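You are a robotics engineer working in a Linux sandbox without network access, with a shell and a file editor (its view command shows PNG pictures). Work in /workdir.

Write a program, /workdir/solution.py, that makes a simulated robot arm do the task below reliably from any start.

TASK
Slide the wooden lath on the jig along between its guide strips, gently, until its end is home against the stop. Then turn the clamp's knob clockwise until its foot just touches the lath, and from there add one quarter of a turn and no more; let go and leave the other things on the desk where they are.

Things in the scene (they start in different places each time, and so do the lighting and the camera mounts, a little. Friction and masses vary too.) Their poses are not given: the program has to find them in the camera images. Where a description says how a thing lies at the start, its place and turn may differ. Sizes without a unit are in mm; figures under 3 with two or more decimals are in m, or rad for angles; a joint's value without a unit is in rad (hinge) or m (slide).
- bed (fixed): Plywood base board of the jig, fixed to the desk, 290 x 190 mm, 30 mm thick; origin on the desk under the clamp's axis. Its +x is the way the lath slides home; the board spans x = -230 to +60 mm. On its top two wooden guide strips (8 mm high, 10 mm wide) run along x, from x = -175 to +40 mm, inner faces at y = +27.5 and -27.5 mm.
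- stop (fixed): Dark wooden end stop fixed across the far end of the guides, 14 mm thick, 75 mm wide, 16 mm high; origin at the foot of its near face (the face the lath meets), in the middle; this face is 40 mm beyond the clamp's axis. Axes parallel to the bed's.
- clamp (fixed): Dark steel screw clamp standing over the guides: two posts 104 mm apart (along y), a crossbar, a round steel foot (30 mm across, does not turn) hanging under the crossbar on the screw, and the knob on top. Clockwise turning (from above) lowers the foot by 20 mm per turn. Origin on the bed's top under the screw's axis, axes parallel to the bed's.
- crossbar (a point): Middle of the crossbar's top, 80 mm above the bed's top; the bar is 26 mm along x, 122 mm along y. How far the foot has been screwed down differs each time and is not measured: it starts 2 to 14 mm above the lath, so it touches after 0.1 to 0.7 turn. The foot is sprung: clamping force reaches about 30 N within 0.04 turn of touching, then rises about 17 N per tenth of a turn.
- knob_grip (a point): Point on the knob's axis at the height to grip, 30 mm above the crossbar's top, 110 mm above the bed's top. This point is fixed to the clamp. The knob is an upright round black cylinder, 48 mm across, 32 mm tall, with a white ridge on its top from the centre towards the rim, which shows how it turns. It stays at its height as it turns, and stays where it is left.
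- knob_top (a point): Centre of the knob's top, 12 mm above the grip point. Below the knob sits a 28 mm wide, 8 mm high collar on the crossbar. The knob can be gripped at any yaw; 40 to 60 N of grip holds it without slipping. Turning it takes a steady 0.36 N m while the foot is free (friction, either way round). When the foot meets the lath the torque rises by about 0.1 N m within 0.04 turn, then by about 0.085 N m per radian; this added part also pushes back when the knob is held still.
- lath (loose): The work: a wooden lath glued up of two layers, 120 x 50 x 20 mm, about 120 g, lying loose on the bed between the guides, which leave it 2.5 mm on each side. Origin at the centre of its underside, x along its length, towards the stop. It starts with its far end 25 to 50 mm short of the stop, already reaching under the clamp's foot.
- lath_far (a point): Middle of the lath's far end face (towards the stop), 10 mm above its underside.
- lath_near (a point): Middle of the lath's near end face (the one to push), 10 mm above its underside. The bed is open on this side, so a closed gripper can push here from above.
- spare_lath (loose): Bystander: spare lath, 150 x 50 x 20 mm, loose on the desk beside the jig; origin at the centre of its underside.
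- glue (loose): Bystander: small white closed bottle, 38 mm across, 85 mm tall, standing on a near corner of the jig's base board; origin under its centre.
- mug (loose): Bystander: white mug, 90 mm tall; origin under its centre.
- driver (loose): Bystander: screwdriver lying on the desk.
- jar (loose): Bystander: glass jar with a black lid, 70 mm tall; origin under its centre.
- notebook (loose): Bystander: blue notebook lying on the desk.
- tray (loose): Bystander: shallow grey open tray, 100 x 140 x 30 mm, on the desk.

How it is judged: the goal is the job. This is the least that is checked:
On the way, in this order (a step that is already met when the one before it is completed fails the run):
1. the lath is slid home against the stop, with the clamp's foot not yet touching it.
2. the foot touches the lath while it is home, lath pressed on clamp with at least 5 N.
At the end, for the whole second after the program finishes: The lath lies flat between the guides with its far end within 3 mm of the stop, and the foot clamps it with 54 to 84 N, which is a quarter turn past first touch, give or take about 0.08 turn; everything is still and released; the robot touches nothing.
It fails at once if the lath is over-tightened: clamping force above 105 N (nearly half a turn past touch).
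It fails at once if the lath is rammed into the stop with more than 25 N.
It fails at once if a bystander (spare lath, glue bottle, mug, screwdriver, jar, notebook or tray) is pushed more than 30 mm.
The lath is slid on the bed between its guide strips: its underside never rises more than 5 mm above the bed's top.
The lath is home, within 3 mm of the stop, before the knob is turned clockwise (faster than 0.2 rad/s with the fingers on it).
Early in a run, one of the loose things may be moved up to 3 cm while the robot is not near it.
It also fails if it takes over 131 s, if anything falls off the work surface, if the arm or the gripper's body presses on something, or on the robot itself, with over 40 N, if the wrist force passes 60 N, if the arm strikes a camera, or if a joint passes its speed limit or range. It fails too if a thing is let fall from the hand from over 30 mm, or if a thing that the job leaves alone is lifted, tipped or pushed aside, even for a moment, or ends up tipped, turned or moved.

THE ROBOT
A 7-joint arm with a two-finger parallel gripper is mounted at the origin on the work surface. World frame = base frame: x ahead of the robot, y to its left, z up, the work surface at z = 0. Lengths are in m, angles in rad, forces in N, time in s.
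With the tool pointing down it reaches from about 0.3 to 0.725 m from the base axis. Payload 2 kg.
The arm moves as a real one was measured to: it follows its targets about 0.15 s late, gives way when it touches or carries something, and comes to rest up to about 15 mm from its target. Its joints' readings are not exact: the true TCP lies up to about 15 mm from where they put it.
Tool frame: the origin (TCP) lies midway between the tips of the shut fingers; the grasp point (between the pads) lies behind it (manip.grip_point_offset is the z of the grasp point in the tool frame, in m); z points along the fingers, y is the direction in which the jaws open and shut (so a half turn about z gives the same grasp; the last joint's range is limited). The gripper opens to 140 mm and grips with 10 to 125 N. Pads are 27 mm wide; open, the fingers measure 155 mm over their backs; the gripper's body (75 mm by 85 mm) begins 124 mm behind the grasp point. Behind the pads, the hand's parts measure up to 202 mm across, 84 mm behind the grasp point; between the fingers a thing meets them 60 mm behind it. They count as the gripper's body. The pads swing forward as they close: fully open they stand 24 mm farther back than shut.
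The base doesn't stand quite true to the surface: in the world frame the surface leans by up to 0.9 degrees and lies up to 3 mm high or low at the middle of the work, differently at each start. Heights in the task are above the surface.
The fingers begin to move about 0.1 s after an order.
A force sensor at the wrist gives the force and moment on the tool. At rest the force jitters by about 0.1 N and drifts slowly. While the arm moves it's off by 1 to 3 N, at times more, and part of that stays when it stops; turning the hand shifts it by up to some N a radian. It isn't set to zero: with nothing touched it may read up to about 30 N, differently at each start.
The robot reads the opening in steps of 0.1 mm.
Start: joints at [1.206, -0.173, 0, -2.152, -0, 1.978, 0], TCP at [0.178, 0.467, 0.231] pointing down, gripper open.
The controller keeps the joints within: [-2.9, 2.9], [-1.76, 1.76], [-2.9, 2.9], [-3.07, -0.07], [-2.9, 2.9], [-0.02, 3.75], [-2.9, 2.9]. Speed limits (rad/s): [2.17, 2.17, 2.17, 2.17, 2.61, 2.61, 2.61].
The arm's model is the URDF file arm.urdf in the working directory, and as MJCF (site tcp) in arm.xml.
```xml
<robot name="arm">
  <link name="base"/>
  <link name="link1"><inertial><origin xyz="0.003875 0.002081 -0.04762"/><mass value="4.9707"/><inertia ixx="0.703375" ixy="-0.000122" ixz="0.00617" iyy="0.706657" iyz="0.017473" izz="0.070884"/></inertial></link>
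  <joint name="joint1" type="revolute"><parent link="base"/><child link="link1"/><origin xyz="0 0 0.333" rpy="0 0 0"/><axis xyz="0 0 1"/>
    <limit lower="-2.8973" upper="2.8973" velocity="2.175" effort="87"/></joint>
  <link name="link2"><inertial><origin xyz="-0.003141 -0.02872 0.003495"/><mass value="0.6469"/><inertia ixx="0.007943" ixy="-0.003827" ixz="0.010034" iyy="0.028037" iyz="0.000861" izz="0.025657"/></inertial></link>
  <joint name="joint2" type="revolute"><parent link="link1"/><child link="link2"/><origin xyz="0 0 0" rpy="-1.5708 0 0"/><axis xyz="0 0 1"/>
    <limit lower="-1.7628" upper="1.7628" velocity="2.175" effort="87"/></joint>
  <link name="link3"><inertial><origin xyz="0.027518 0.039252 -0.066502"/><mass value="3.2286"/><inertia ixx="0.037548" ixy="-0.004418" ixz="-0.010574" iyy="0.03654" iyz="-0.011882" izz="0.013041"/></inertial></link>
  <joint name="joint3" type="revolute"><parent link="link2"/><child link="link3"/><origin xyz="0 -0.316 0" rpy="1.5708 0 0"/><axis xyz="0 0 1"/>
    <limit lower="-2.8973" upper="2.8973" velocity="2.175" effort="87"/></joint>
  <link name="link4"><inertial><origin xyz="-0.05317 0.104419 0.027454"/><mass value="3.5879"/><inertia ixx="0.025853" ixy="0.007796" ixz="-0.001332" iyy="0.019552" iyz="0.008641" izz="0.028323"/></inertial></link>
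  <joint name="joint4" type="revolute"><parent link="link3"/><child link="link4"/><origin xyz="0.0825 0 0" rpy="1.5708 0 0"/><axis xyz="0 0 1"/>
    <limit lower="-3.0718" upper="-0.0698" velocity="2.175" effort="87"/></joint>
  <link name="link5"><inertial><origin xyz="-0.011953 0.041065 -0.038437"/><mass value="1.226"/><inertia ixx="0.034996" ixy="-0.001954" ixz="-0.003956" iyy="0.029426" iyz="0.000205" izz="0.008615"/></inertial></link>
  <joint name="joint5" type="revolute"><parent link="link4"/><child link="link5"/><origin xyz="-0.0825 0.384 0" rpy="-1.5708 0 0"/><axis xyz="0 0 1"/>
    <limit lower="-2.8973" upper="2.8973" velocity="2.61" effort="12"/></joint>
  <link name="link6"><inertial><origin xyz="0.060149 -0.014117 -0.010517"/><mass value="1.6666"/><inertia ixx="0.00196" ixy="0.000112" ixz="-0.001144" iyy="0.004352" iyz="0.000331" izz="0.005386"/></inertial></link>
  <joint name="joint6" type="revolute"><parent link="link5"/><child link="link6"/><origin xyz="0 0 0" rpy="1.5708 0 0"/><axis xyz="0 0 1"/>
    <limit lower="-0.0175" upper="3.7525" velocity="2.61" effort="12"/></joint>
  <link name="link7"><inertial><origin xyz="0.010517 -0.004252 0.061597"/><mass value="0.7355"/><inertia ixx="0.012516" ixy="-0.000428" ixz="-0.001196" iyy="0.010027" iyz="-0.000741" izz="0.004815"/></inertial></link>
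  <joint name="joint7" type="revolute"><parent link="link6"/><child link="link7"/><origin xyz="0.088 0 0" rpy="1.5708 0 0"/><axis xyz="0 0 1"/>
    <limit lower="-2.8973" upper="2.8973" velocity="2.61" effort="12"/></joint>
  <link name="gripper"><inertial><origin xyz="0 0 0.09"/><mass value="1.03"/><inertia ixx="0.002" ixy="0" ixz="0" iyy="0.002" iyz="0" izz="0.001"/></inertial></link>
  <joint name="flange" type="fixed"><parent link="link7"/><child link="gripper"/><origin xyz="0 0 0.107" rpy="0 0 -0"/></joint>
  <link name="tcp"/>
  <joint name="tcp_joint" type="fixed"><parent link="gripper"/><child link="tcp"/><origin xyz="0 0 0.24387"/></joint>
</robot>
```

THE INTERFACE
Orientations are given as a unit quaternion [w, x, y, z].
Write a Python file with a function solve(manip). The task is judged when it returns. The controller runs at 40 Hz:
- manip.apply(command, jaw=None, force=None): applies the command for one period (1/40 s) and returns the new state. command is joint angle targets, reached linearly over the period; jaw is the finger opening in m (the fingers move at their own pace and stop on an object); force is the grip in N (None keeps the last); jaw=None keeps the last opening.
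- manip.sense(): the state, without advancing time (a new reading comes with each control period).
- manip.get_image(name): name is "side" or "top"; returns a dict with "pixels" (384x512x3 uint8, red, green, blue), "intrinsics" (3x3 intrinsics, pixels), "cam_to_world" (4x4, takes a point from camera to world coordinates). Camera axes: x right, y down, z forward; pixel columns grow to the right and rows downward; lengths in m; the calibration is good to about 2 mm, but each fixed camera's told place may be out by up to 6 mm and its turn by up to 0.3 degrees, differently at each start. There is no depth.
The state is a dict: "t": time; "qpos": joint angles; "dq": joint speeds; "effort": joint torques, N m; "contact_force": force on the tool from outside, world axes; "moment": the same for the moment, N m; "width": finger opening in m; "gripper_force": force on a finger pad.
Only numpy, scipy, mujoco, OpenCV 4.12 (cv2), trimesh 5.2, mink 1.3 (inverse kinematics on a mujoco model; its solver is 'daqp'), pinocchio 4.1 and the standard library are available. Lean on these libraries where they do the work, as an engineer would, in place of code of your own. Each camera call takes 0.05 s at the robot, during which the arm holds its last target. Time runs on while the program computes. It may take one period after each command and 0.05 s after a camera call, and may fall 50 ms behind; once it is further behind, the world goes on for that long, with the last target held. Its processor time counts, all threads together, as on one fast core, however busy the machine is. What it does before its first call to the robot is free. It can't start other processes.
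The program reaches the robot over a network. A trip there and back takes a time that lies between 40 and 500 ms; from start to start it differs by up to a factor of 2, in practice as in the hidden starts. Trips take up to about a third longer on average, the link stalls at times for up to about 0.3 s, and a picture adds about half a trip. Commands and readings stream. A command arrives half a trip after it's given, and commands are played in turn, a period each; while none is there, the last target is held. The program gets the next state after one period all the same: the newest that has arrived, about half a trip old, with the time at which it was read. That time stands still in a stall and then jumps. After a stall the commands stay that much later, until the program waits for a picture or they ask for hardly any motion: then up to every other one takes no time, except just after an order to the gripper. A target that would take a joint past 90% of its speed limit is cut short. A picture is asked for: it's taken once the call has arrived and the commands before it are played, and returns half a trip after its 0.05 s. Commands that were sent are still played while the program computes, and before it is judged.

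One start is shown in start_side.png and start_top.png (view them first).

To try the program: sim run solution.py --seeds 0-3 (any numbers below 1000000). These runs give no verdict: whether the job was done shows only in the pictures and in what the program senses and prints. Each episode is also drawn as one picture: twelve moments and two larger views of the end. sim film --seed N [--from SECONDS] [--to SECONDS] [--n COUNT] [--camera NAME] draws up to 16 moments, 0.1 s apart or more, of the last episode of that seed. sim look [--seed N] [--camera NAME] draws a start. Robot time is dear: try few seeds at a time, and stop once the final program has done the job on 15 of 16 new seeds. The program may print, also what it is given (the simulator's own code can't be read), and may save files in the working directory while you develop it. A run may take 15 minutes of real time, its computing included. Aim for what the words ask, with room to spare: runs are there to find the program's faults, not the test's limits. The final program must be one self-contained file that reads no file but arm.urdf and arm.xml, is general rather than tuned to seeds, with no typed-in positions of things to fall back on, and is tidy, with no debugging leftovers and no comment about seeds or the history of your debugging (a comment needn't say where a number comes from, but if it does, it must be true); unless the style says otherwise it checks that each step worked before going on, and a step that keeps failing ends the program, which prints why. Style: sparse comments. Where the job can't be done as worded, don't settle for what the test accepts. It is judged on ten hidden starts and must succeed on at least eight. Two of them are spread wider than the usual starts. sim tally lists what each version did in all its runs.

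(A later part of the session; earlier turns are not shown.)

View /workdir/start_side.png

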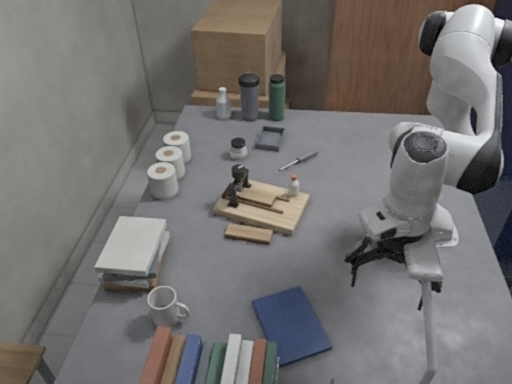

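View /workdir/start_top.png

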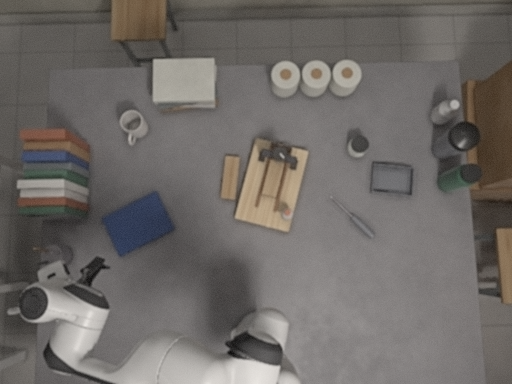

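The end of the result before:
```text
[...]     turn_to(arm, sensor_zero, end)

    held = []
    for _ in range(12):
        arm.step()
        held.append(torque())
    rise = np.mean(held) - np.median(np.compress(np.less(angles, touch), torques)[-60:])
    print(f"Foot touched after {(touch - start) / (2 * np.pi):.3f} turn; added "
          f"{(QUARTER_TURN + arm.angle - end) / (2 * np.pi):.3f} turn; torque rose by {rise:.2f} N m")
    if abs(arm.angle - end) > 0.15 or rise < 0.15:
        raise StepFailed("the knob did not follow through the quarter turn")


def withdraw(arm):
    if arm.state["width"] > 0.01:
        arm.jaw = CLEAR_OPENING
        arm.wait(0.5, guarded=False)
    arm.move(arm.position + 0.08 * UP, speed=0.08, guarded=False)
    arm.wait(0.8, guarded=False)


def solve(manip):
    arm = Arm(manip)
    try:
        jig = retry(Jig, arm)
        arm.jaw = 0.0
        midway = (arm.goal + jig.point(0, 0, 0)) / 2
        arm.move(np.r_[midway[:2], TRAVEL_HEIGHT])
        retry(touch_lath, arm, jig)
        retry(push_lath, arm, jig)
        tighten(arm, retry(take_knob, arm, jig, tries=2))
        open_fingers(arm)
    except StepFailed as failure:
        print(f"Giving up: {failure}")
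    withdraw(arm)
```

```bash
cd /workdir; sim run solution.py --seeds 100-105
```

```text
seed 100: ran (93.91 s, 0.45 s of it while the program computed)
  peaks (forces smoothed over 0.04 s; joint_speed as a share of its limit): {'wrist_N': 7.16, 'joint_speed': 0.68}
  printed:
    Lath pushed from 33 mm short, up to 7.0 N; gap felt -2.3 mm, seen -0.5 mm
    Foot touched after 0.661 turn; added 0.250 turn; torque rose by 0.32 N m
seed 101: ran (88.63 s, 0.33 s of it while the program computed)
  peaks (forces smoothed over 0.04 s; joint_speed as a share of its limit): {'wrist_N': 8.48, 'joint_speed': 0.71}
  printed:
    Lath pushed from 37 mm short, up to 7.0 N; gap felt -2.1 mm, seen 0.3 mm
    Foot touched after 0.397 turn; added 0.250 turn; torque rose by 0.32 N m
seed 102: ran (80.64 s, 0.35 s of it while the program computed)
  peaks (forces smoothed over 0.04 s; joint_speed as a share of its limit): {'wrist_N': 9.06, 'joint_speed': 0.68}
  printed:
    Lath pushed from 27 mm short, up to 7.4 N; gap felt -3.4 mm, seen -3.0 mm
    Foot touched after 0.223 turn; added 0.250 turn; torque rose by 0.29 N m
seed 103: ran (99.46 s, 0.38 s of it while the program computed)
  peaks (forces smoothed over 0.04 s; joint_speed as a share of its limit): {'wrist_N': 10.71, 'joint_speed': 0.72}
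  printed:
    Lath pushed from 39 mm short, up to 7.1 N; gap felt -1.6 mm, seen 0.3 mm
    Foot touched after 0.626 turn; added 0.250 turn; torque rose by 0.30 N m
seed 104: ran (80.68 s, 0.4 s of it while the program computed)
  peaks (forces smoothed over 0.04 s; joint_speed as a share of its limit): {'wrist_N': 7.66, 'joint_speed': 0.67}
  printed:
    Lath pushed from 31 mm short, up to 7.0 N; gap felt -1.0 mm, seen 0.2 mm
    Foot touched after 0.385 turn; added 0.250 turn; torque rose by 0.29 N m
seed 105: ran (87.28 s, 0.4 s of it while the program computed)
  peaks (forces smoothed over 0.04 s; joint_speed as a share of its limit): {'wrist_N': 9.05, 'joint_speed': 0.7}
  printed:
    Lath pushed from 43 mm short, up to 7.1 N; gap felt -3.5 mm, seen -3.2 mm
    Foot touched after 0.503 turn; added 0.250 turn; torque rose by 0.30 N m
seed 100 drawn, picture: /workdir/pics/film_20_100.png
seed 101 drawn, picture: /workdir/pics/film_20_101.png
seed 102 drawn, picture: /workdir/pics/film_20_102.png
seed 103 drawn, picture: /workdir/pics/film_20_103.png
seed 104 drawn, picture: /workdir/pics/film_20_104.png
seed 105 drawn, picture: /workdir/pics/film_20_105.png
6 run
```

View /workdir/pics/film_20_103.png

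```bash
cd /workdir; sim run solution.py --seeds 106-110
```

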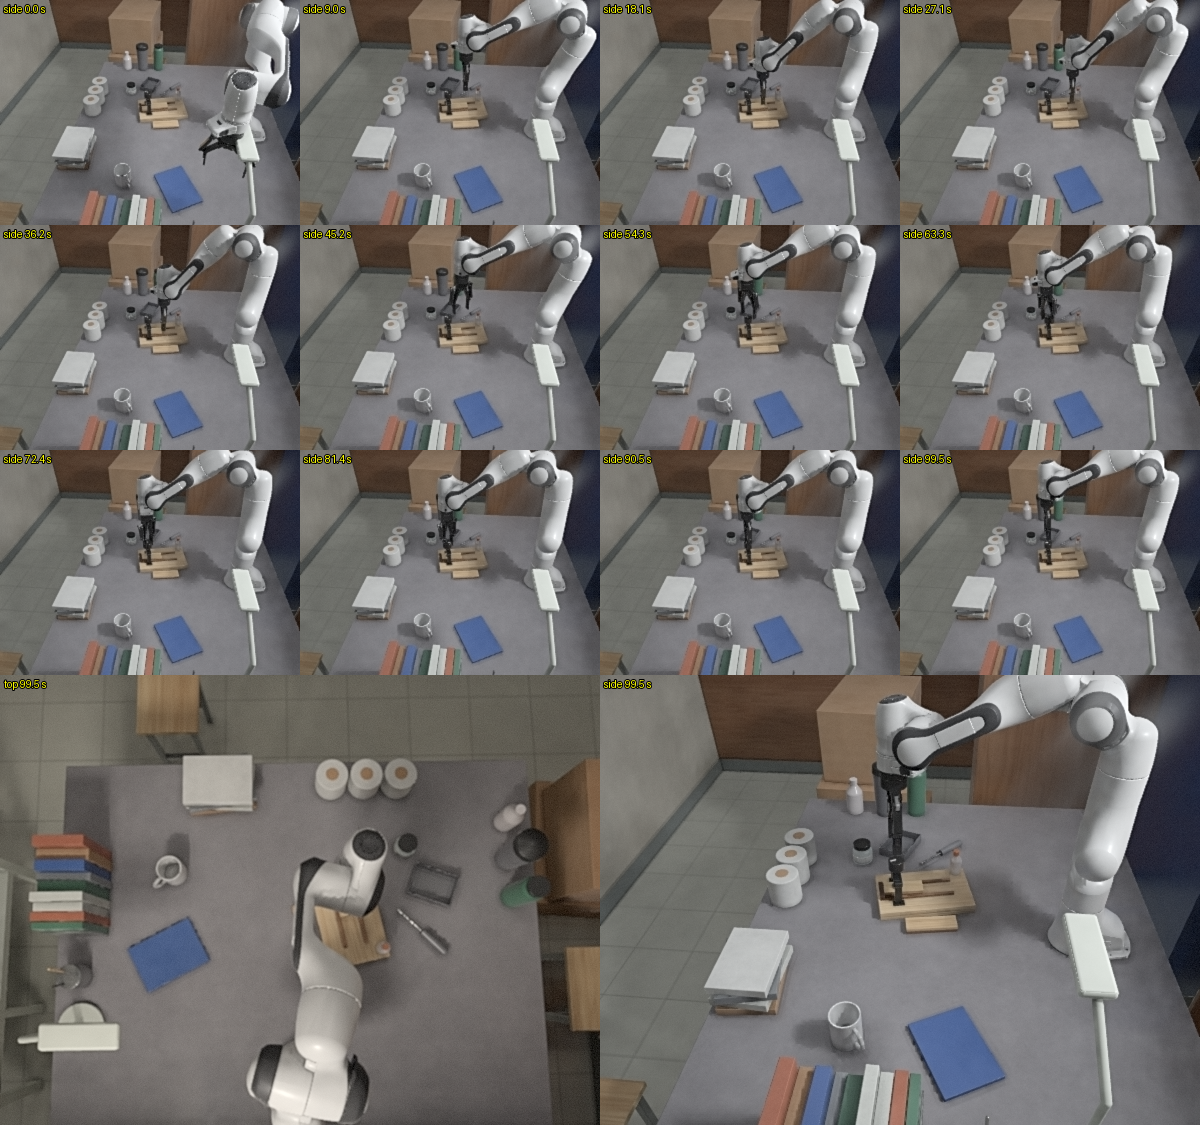

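```text
seed 106: ran (80.78 s, 0.34 s of it while the program computed)
  peaks (forces smoothed over 0.04 s; joint_speed as a share of its limit): {'wrist_N': 8.74, 'joint_speed': 0.7}
  printed:
    Lath pushed from 25 mm short, up to 7.1 N; gap felt -1.7 mm, seen 0.4 mm
    Foot touched after 0.182 turn; added 0.250 turn; torque rose by 0.27 N m
seed 107: ran (85.91 s, 0.38 s of it while the program computed)
  peaks (forces smoothed over 0.04 s; joint_speed as a share of its limit): {'wrist_N': 9.95, 'joint_speed': 0.71}
  printed:
    Lath pushed from 48 mm short, up to 7.4 N; gap felt -1.0 mm, seen -0.4 mm
    Foot touched after 0.116 turn; added 0.250 turn; torque rose by 0.35 N m
seed 108: ran (80.33 s, 0.37 s of it while the program computed)
  peaks (forces smoothed over 0.04 s; joint_speed as a share of its limit): {'wrist_N': 8.76, 'joint_speed': 0.69}
  printed:
    Lath pushed from 37 mm short, up to 7.2 N; gap felt -3.7 mm, seen -3.6 mm
    Foot touched after 0.152 turn; added 0.250 turn; torque rose by 0.31 N m
seed 109: ran (93.62 s, 0.42 s of it while the program computed)
  peaks (forces smoothed over 0.04 s; joint_speed as a share of its limit): {'wrist_N': 10.45, 'joint_speed': 0.69}
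  printed:
    Lath pushed from 33 mm short, up to 7.2 N; gap felt 0.3 mm, seen 0.6 mm
    Foot touched after 0.656 turn; added 0.250 turn; torque rose by 0.34 N m
seed 110: ran (90.42 s, 0.36 s of it while the program computed)
  peaks (forces smoothed over 0.04 s; joint_speed as a share of its limit): {'wrist_N': 9.78, 'joint_speed': 0.69}
  printed:
    Lath pushed from 47 mm short, up to 7.1 N; gap felt -1.9 mm, seen -1.9 mm
    Foot touched after 0.499 turn; added 0.250 turn; torque rose by 0.33 N m
seed 106 drawn, picture: /workdir/pics/film_25_106.png
seed 107 drawn, picture: /workdir/pics/film_25_107.png
seed 108 drawn, picture: /workdir/pics/film_25_108.png
seed 109 drawn, picture: /workdir/pics/film_25_109.png
seed 110 drawn, picture: /workdir/pics/film_25_110.png
5 run
```

```bash
cd /workdir; sim run solution.py --seeds 111-115 | grep -v drawn; python - <<'E'
import cv2,glob,numpy as np
a=[];b=[]
for s in range(100,116):
    im=cv2.imread(glob.glob(f'pics/film_*_{s}.png')[0])
    e=cv2.resize(im[810:970,810:1000],None,fx=2.5,fy=2.5,interpolation=cv2.INTER_CUBIC);cv2.putText(e,str(s),(5,20),0,.7,(0,255,0),2);a.append(e)
    b.append(cv2.resize(np.hstack([im[55:215,90:210],im[505:665,990:1110]]),None,fx=2,fy=2,interpolation=cv2.INTER_CUBIC))
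for n,l in(('a',a),('b',b)):cv2.imwrite(n+'.png',np.vstack([np.hstack(l[i:i+4]) for i in range(0,16,4)]))
E
sim tally
```

View /workdir/a.png

View /workdir/b.png

```text
seed 111: ran (97.99 s, 0.45 s of it while the program computed)
  peaks (forces smoothed over 0.04 s; joint_speed as a share of its limit): {'wrist_N': 11.39, 'joint_speed': 0.71}
  printed:
    Lath pushed from 48 mm short, up to 6.9 N; gap felt -1.4 mm, seen -0.4 mm
    Foot touched after 0.634 turn; added 0.250 turn; torque rose by 0.31 N m
seed 112: ran (91.87 s, 0.57 s of it while the program computed)
  peaks (forces smoothed over 0.04 s; joint_speed as a share of its limit): {'wrist_N': 10.15, 'joint_speed': 0.67}
  printed:
    Lath pushed from 23 mm short, up to 7.4 N; gap felt -2.5 mm, seen -2.6 mm
    Foot touched after 0.650 turn; added 0.250 turn; torque rose by 0.33 N m
seed 113: ran (86.03 s, 0.38 s of it while the program computed)
  peaks (forces smoothed over 0.04 s; joint_speed as a share of its limit): {'wrist_N': 10.19, 'joint_speed': 0.7}
  printed:
    Lath pushed from 43 mm short, up to 7.1 N; gap felt -0.9 mm, seen 0.7 mm
    Foot touched after 0.219 turn; added 0.251 turn; torque rose by 0.34 N m
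seed 114: ran (94.54 s, 0.47 s of it while the program computed)
  peaks (forces smoothed over 0.04 s; joint_speed as a share of its limit): {'wrist_N': 9.36, 'joint_speed': 0.71}
  printed:
    Lath pushed from 33 mm short, up to 7.6 N; gap felt -1.7 mm, seen -2.1 mm
    Foot touched after 0.688 turn; added 0.250 turn; torque rose by 0.31 N m
seed 115: ran (79.58 s, 0.42 s of it while the program computed)
  peaks (forces smoothed over 0.04 s; joint_speed as a share of its limit): {'wrist_N': 9.89, 'joint_speed': 0.26}
  printed:
    Trying again: the lath's end is not in the side picture
    Trying again: the lath's end is not in the side picture
    Giving up: the lath's end is not in the side picture
5 run
version 1, grab.py: 4 runs, on seeds 0-3; peak wrist force 0 N, highest fall 0 mm, largest shift of a thing to be left alone 0 mm
version 2, e1.py: 1 runs, on seeds 1; peak wrist force 1 N, highest fall 0 mm, largest shift of a thing to be left alone 0 mm
version 3, dev.py: 2 runs, on seeds 0-1; peak wrist force 9 N, highest fall 0 mm, largest shift of a thing to be left alone 0 mm
version 4, e2.py: 1 runs, on seeds 0; peak wrist force 9 N, highest fall 0 mm, largest shift of a thing to be left alone 0 mm
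version 5, dev.py: 4 runs, on seeds 2-5; peak wrist force 10 N, highest fall 0 mm, largest shift of a thing to be left alone 0 mm
version 6, i1.py: 1 runs, on seeds 6; peak wrist force 9 N, highest fall 0 mm, largest shift of a thing to be left alone 0 mm
version 7, i2.py: 1 runs, on seeds 7; peak wrist force 8 N, highest fall 0 mm, largest shift of a thing to be left alone 0 mm
version 8, solution.py as it stands: 16 runs, on seeds 100-115; peak wrist force 11 N, highest fall 0 mm, largest shift of a thing to be left alone 0 mm
```

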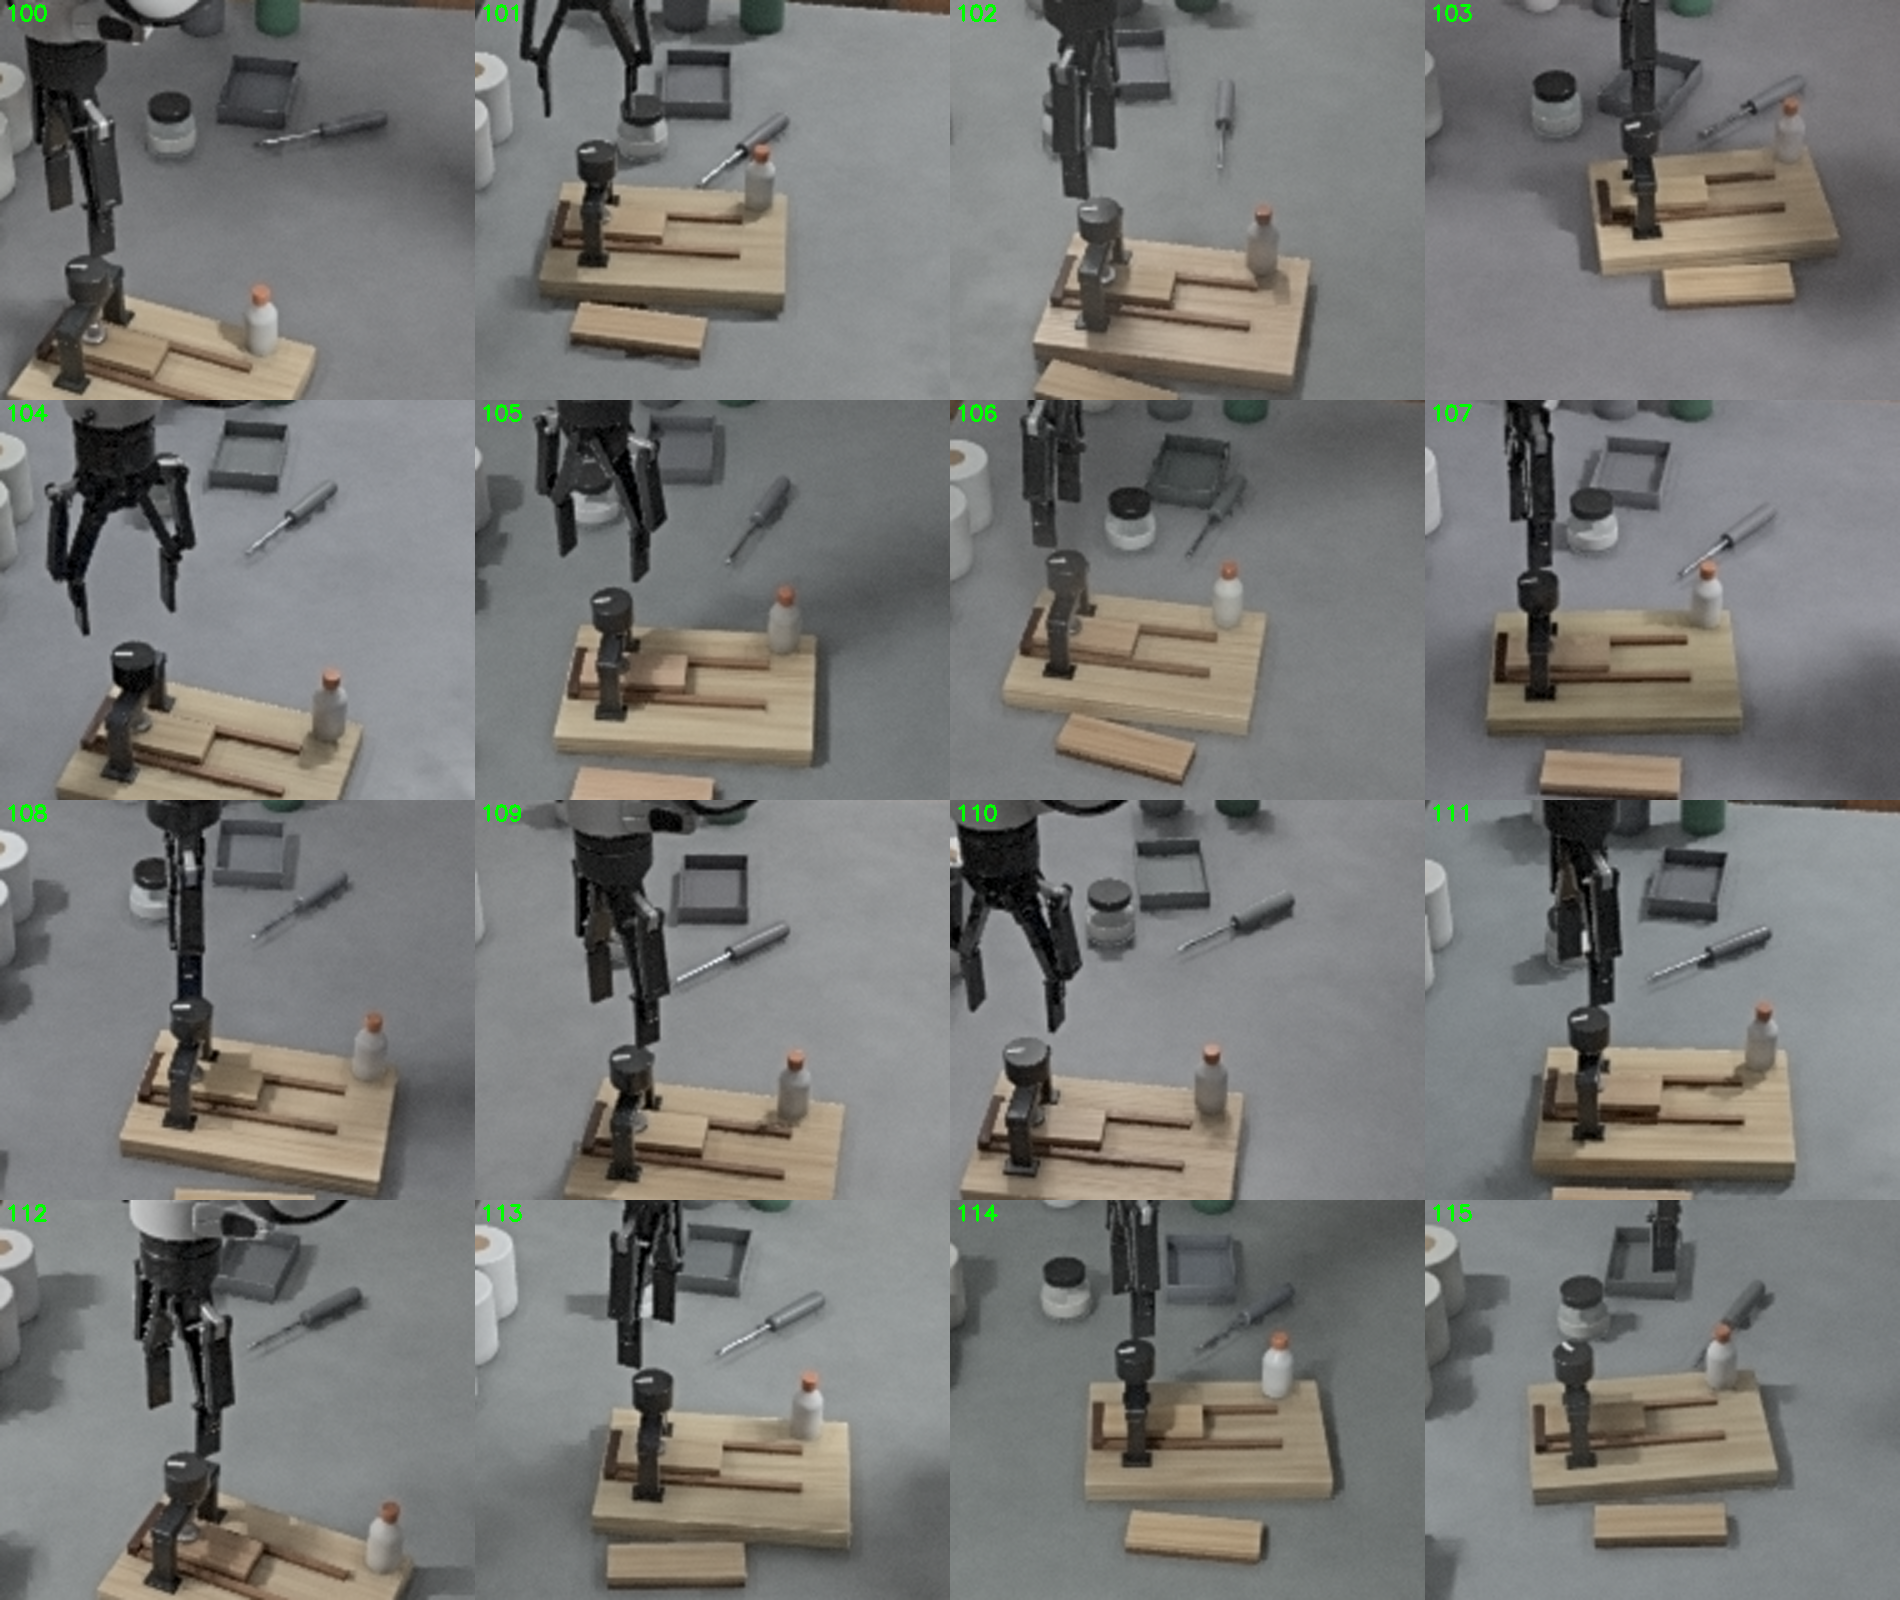

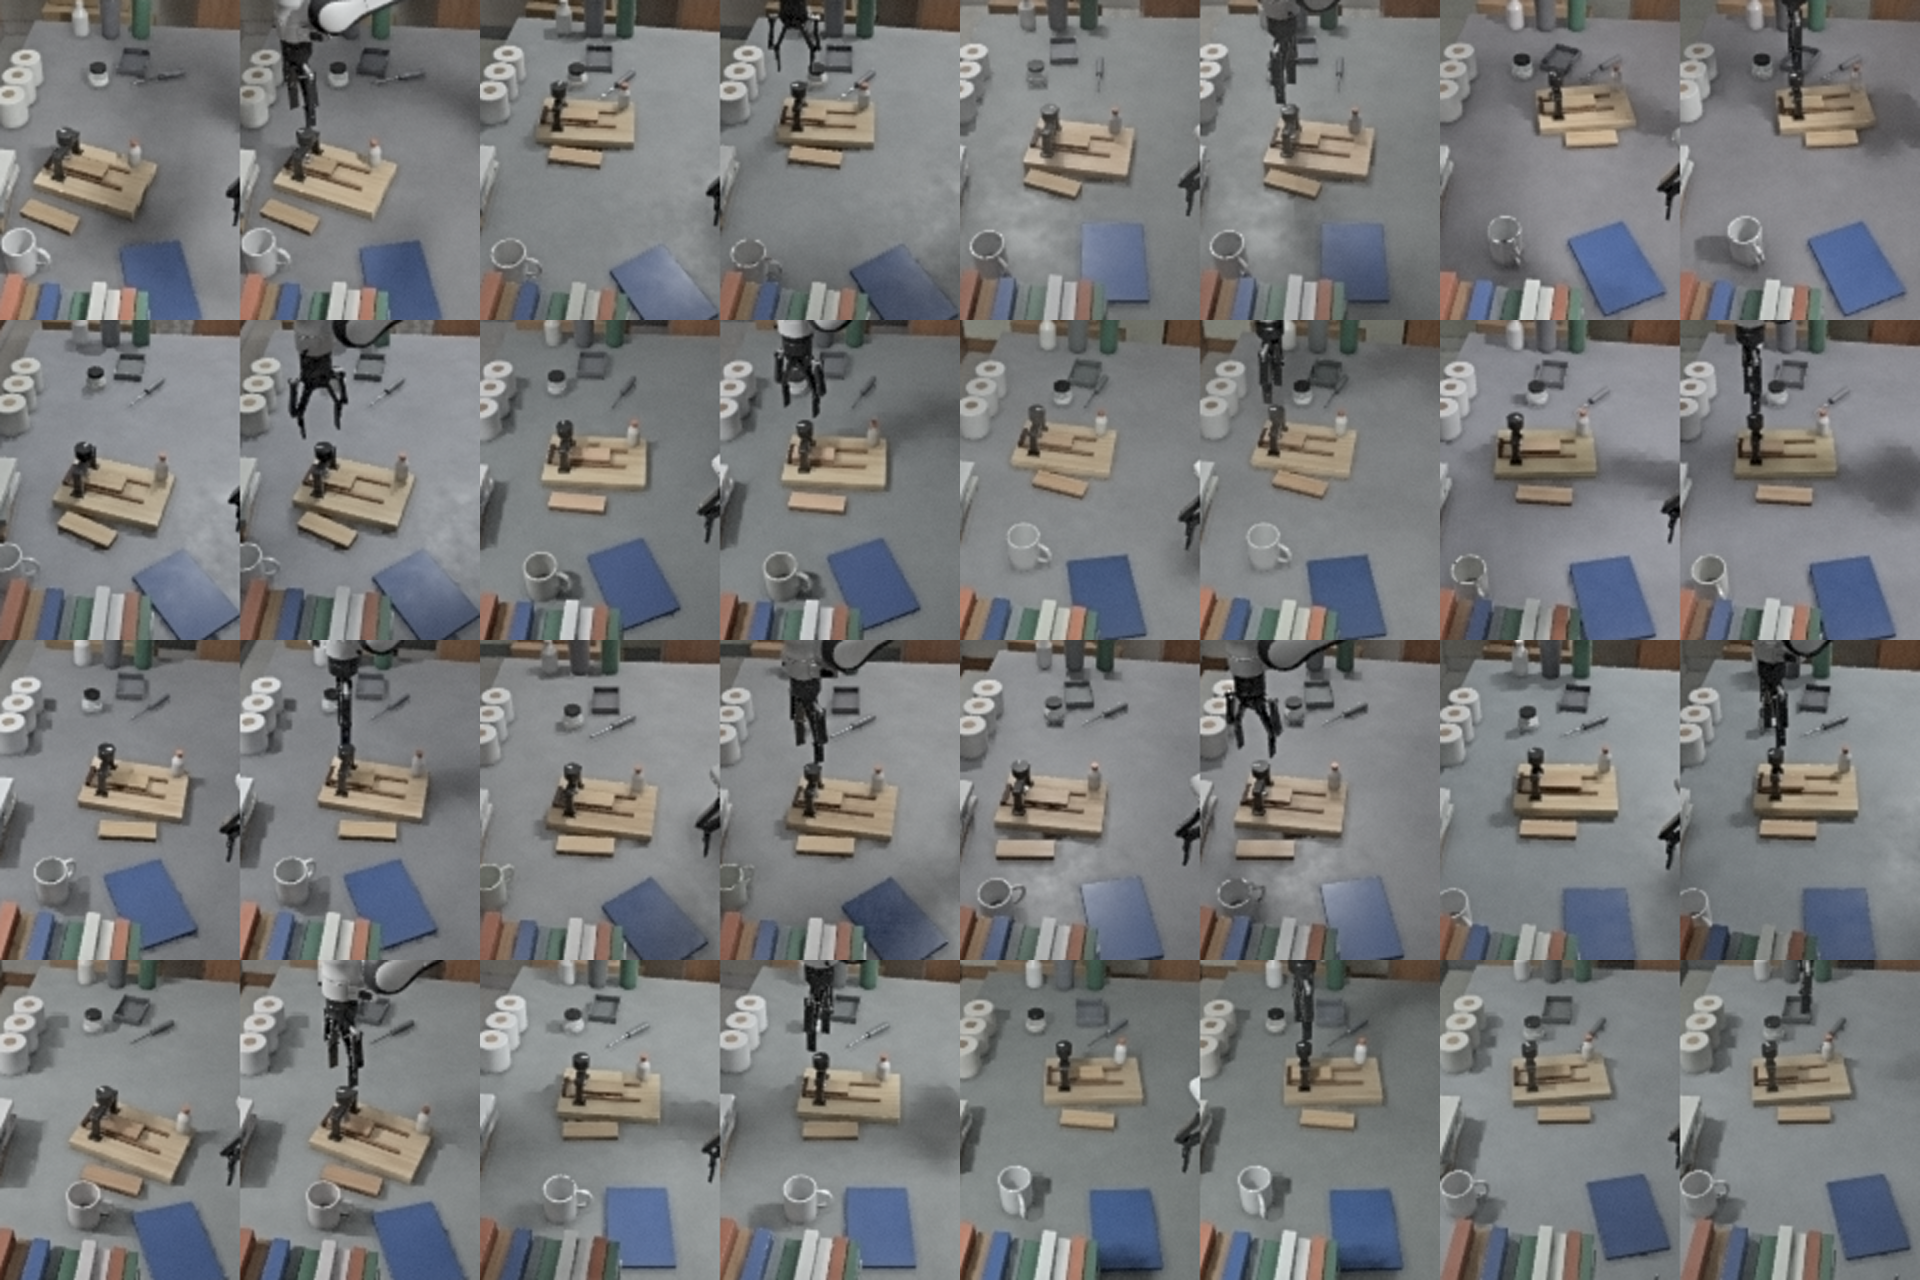

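```bash
cd /workdir; python - <<'E'
import cv2,glob,numpy as np
im=cv2.imread(glob.glob('pics/film_*_115.png')[0])
t=[cv2.resize(im[r*225+50:r*225+140,c*300+100:c*300+190],None,fx=4,fy=4,interpolation=cv2.INTER_CUBIC) for r in range(3) for c in range(4)]
g=np.vstack([np.hstack(t[i:i+4]) for i in (0,4,8)])
cv2.imwrite('a.png',np.vstack([g,cv2.resize(im[860:935,840:960],None,fx=12,fy=12,interpolation=cv2.INTER_CUBIC)]))
E
sim tally | tail -1; grep -nE "open\(|pickle|from_xml|#" solution.py
```

View /workdir/a.png

```text
version 8, solution.py as it stands: 16 runs, on seeds 100-115; peak wrist force 11 N, highest fall 0 mm, largest shift of a thing to be left alone 0 mm
10:# Jig frame: origin on the bed's top under the screw, x towards the stop.
178:        model = mujoco.MjModel.from_xml_path("arm.xml")
```

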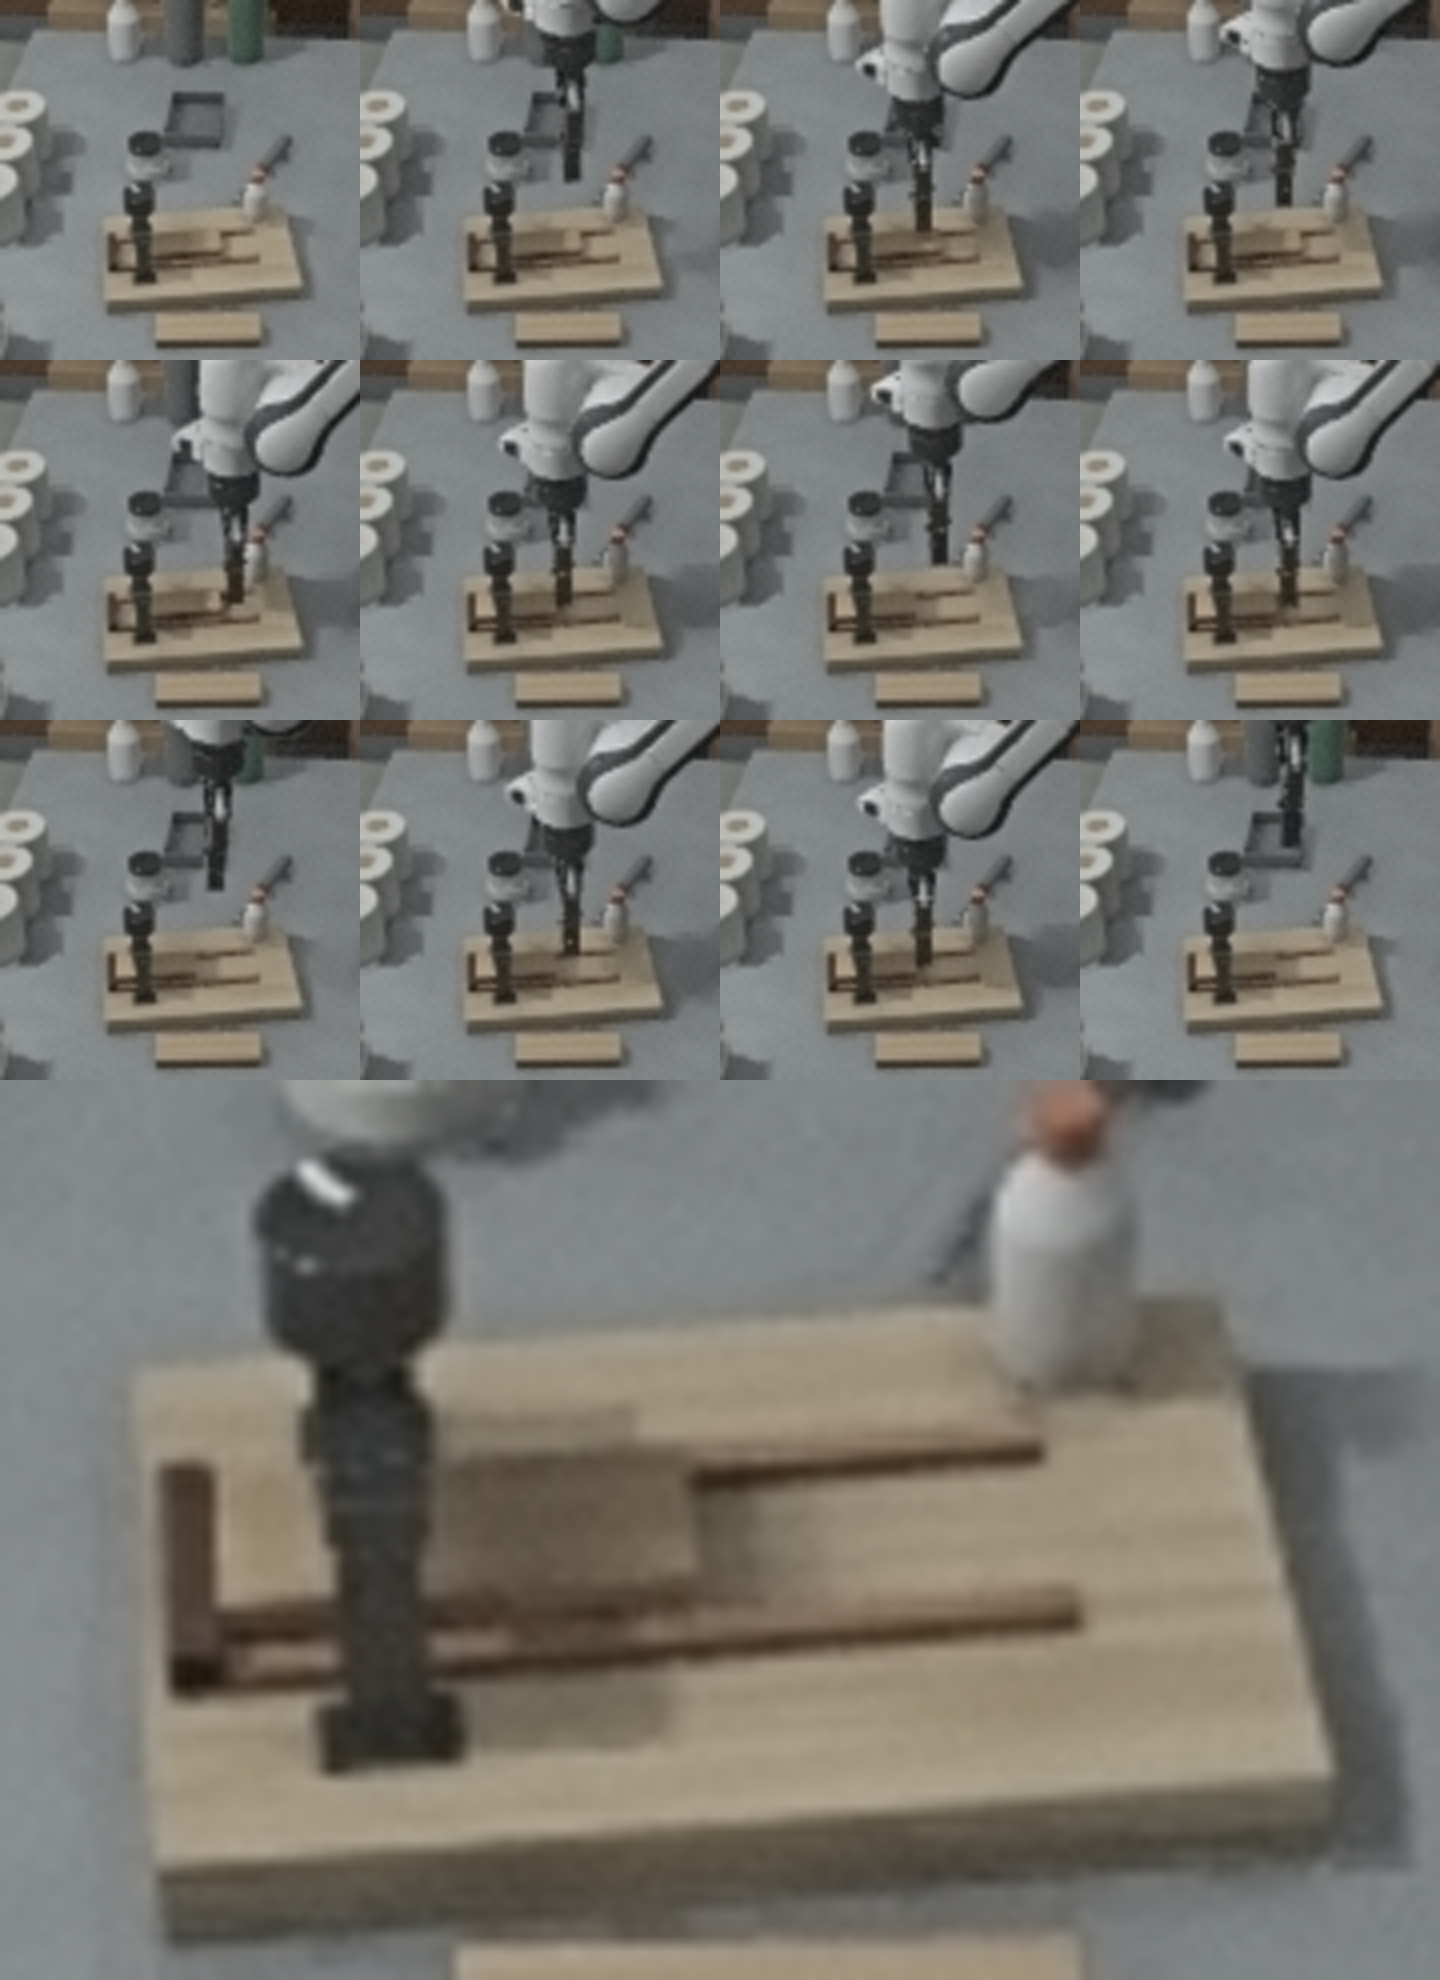

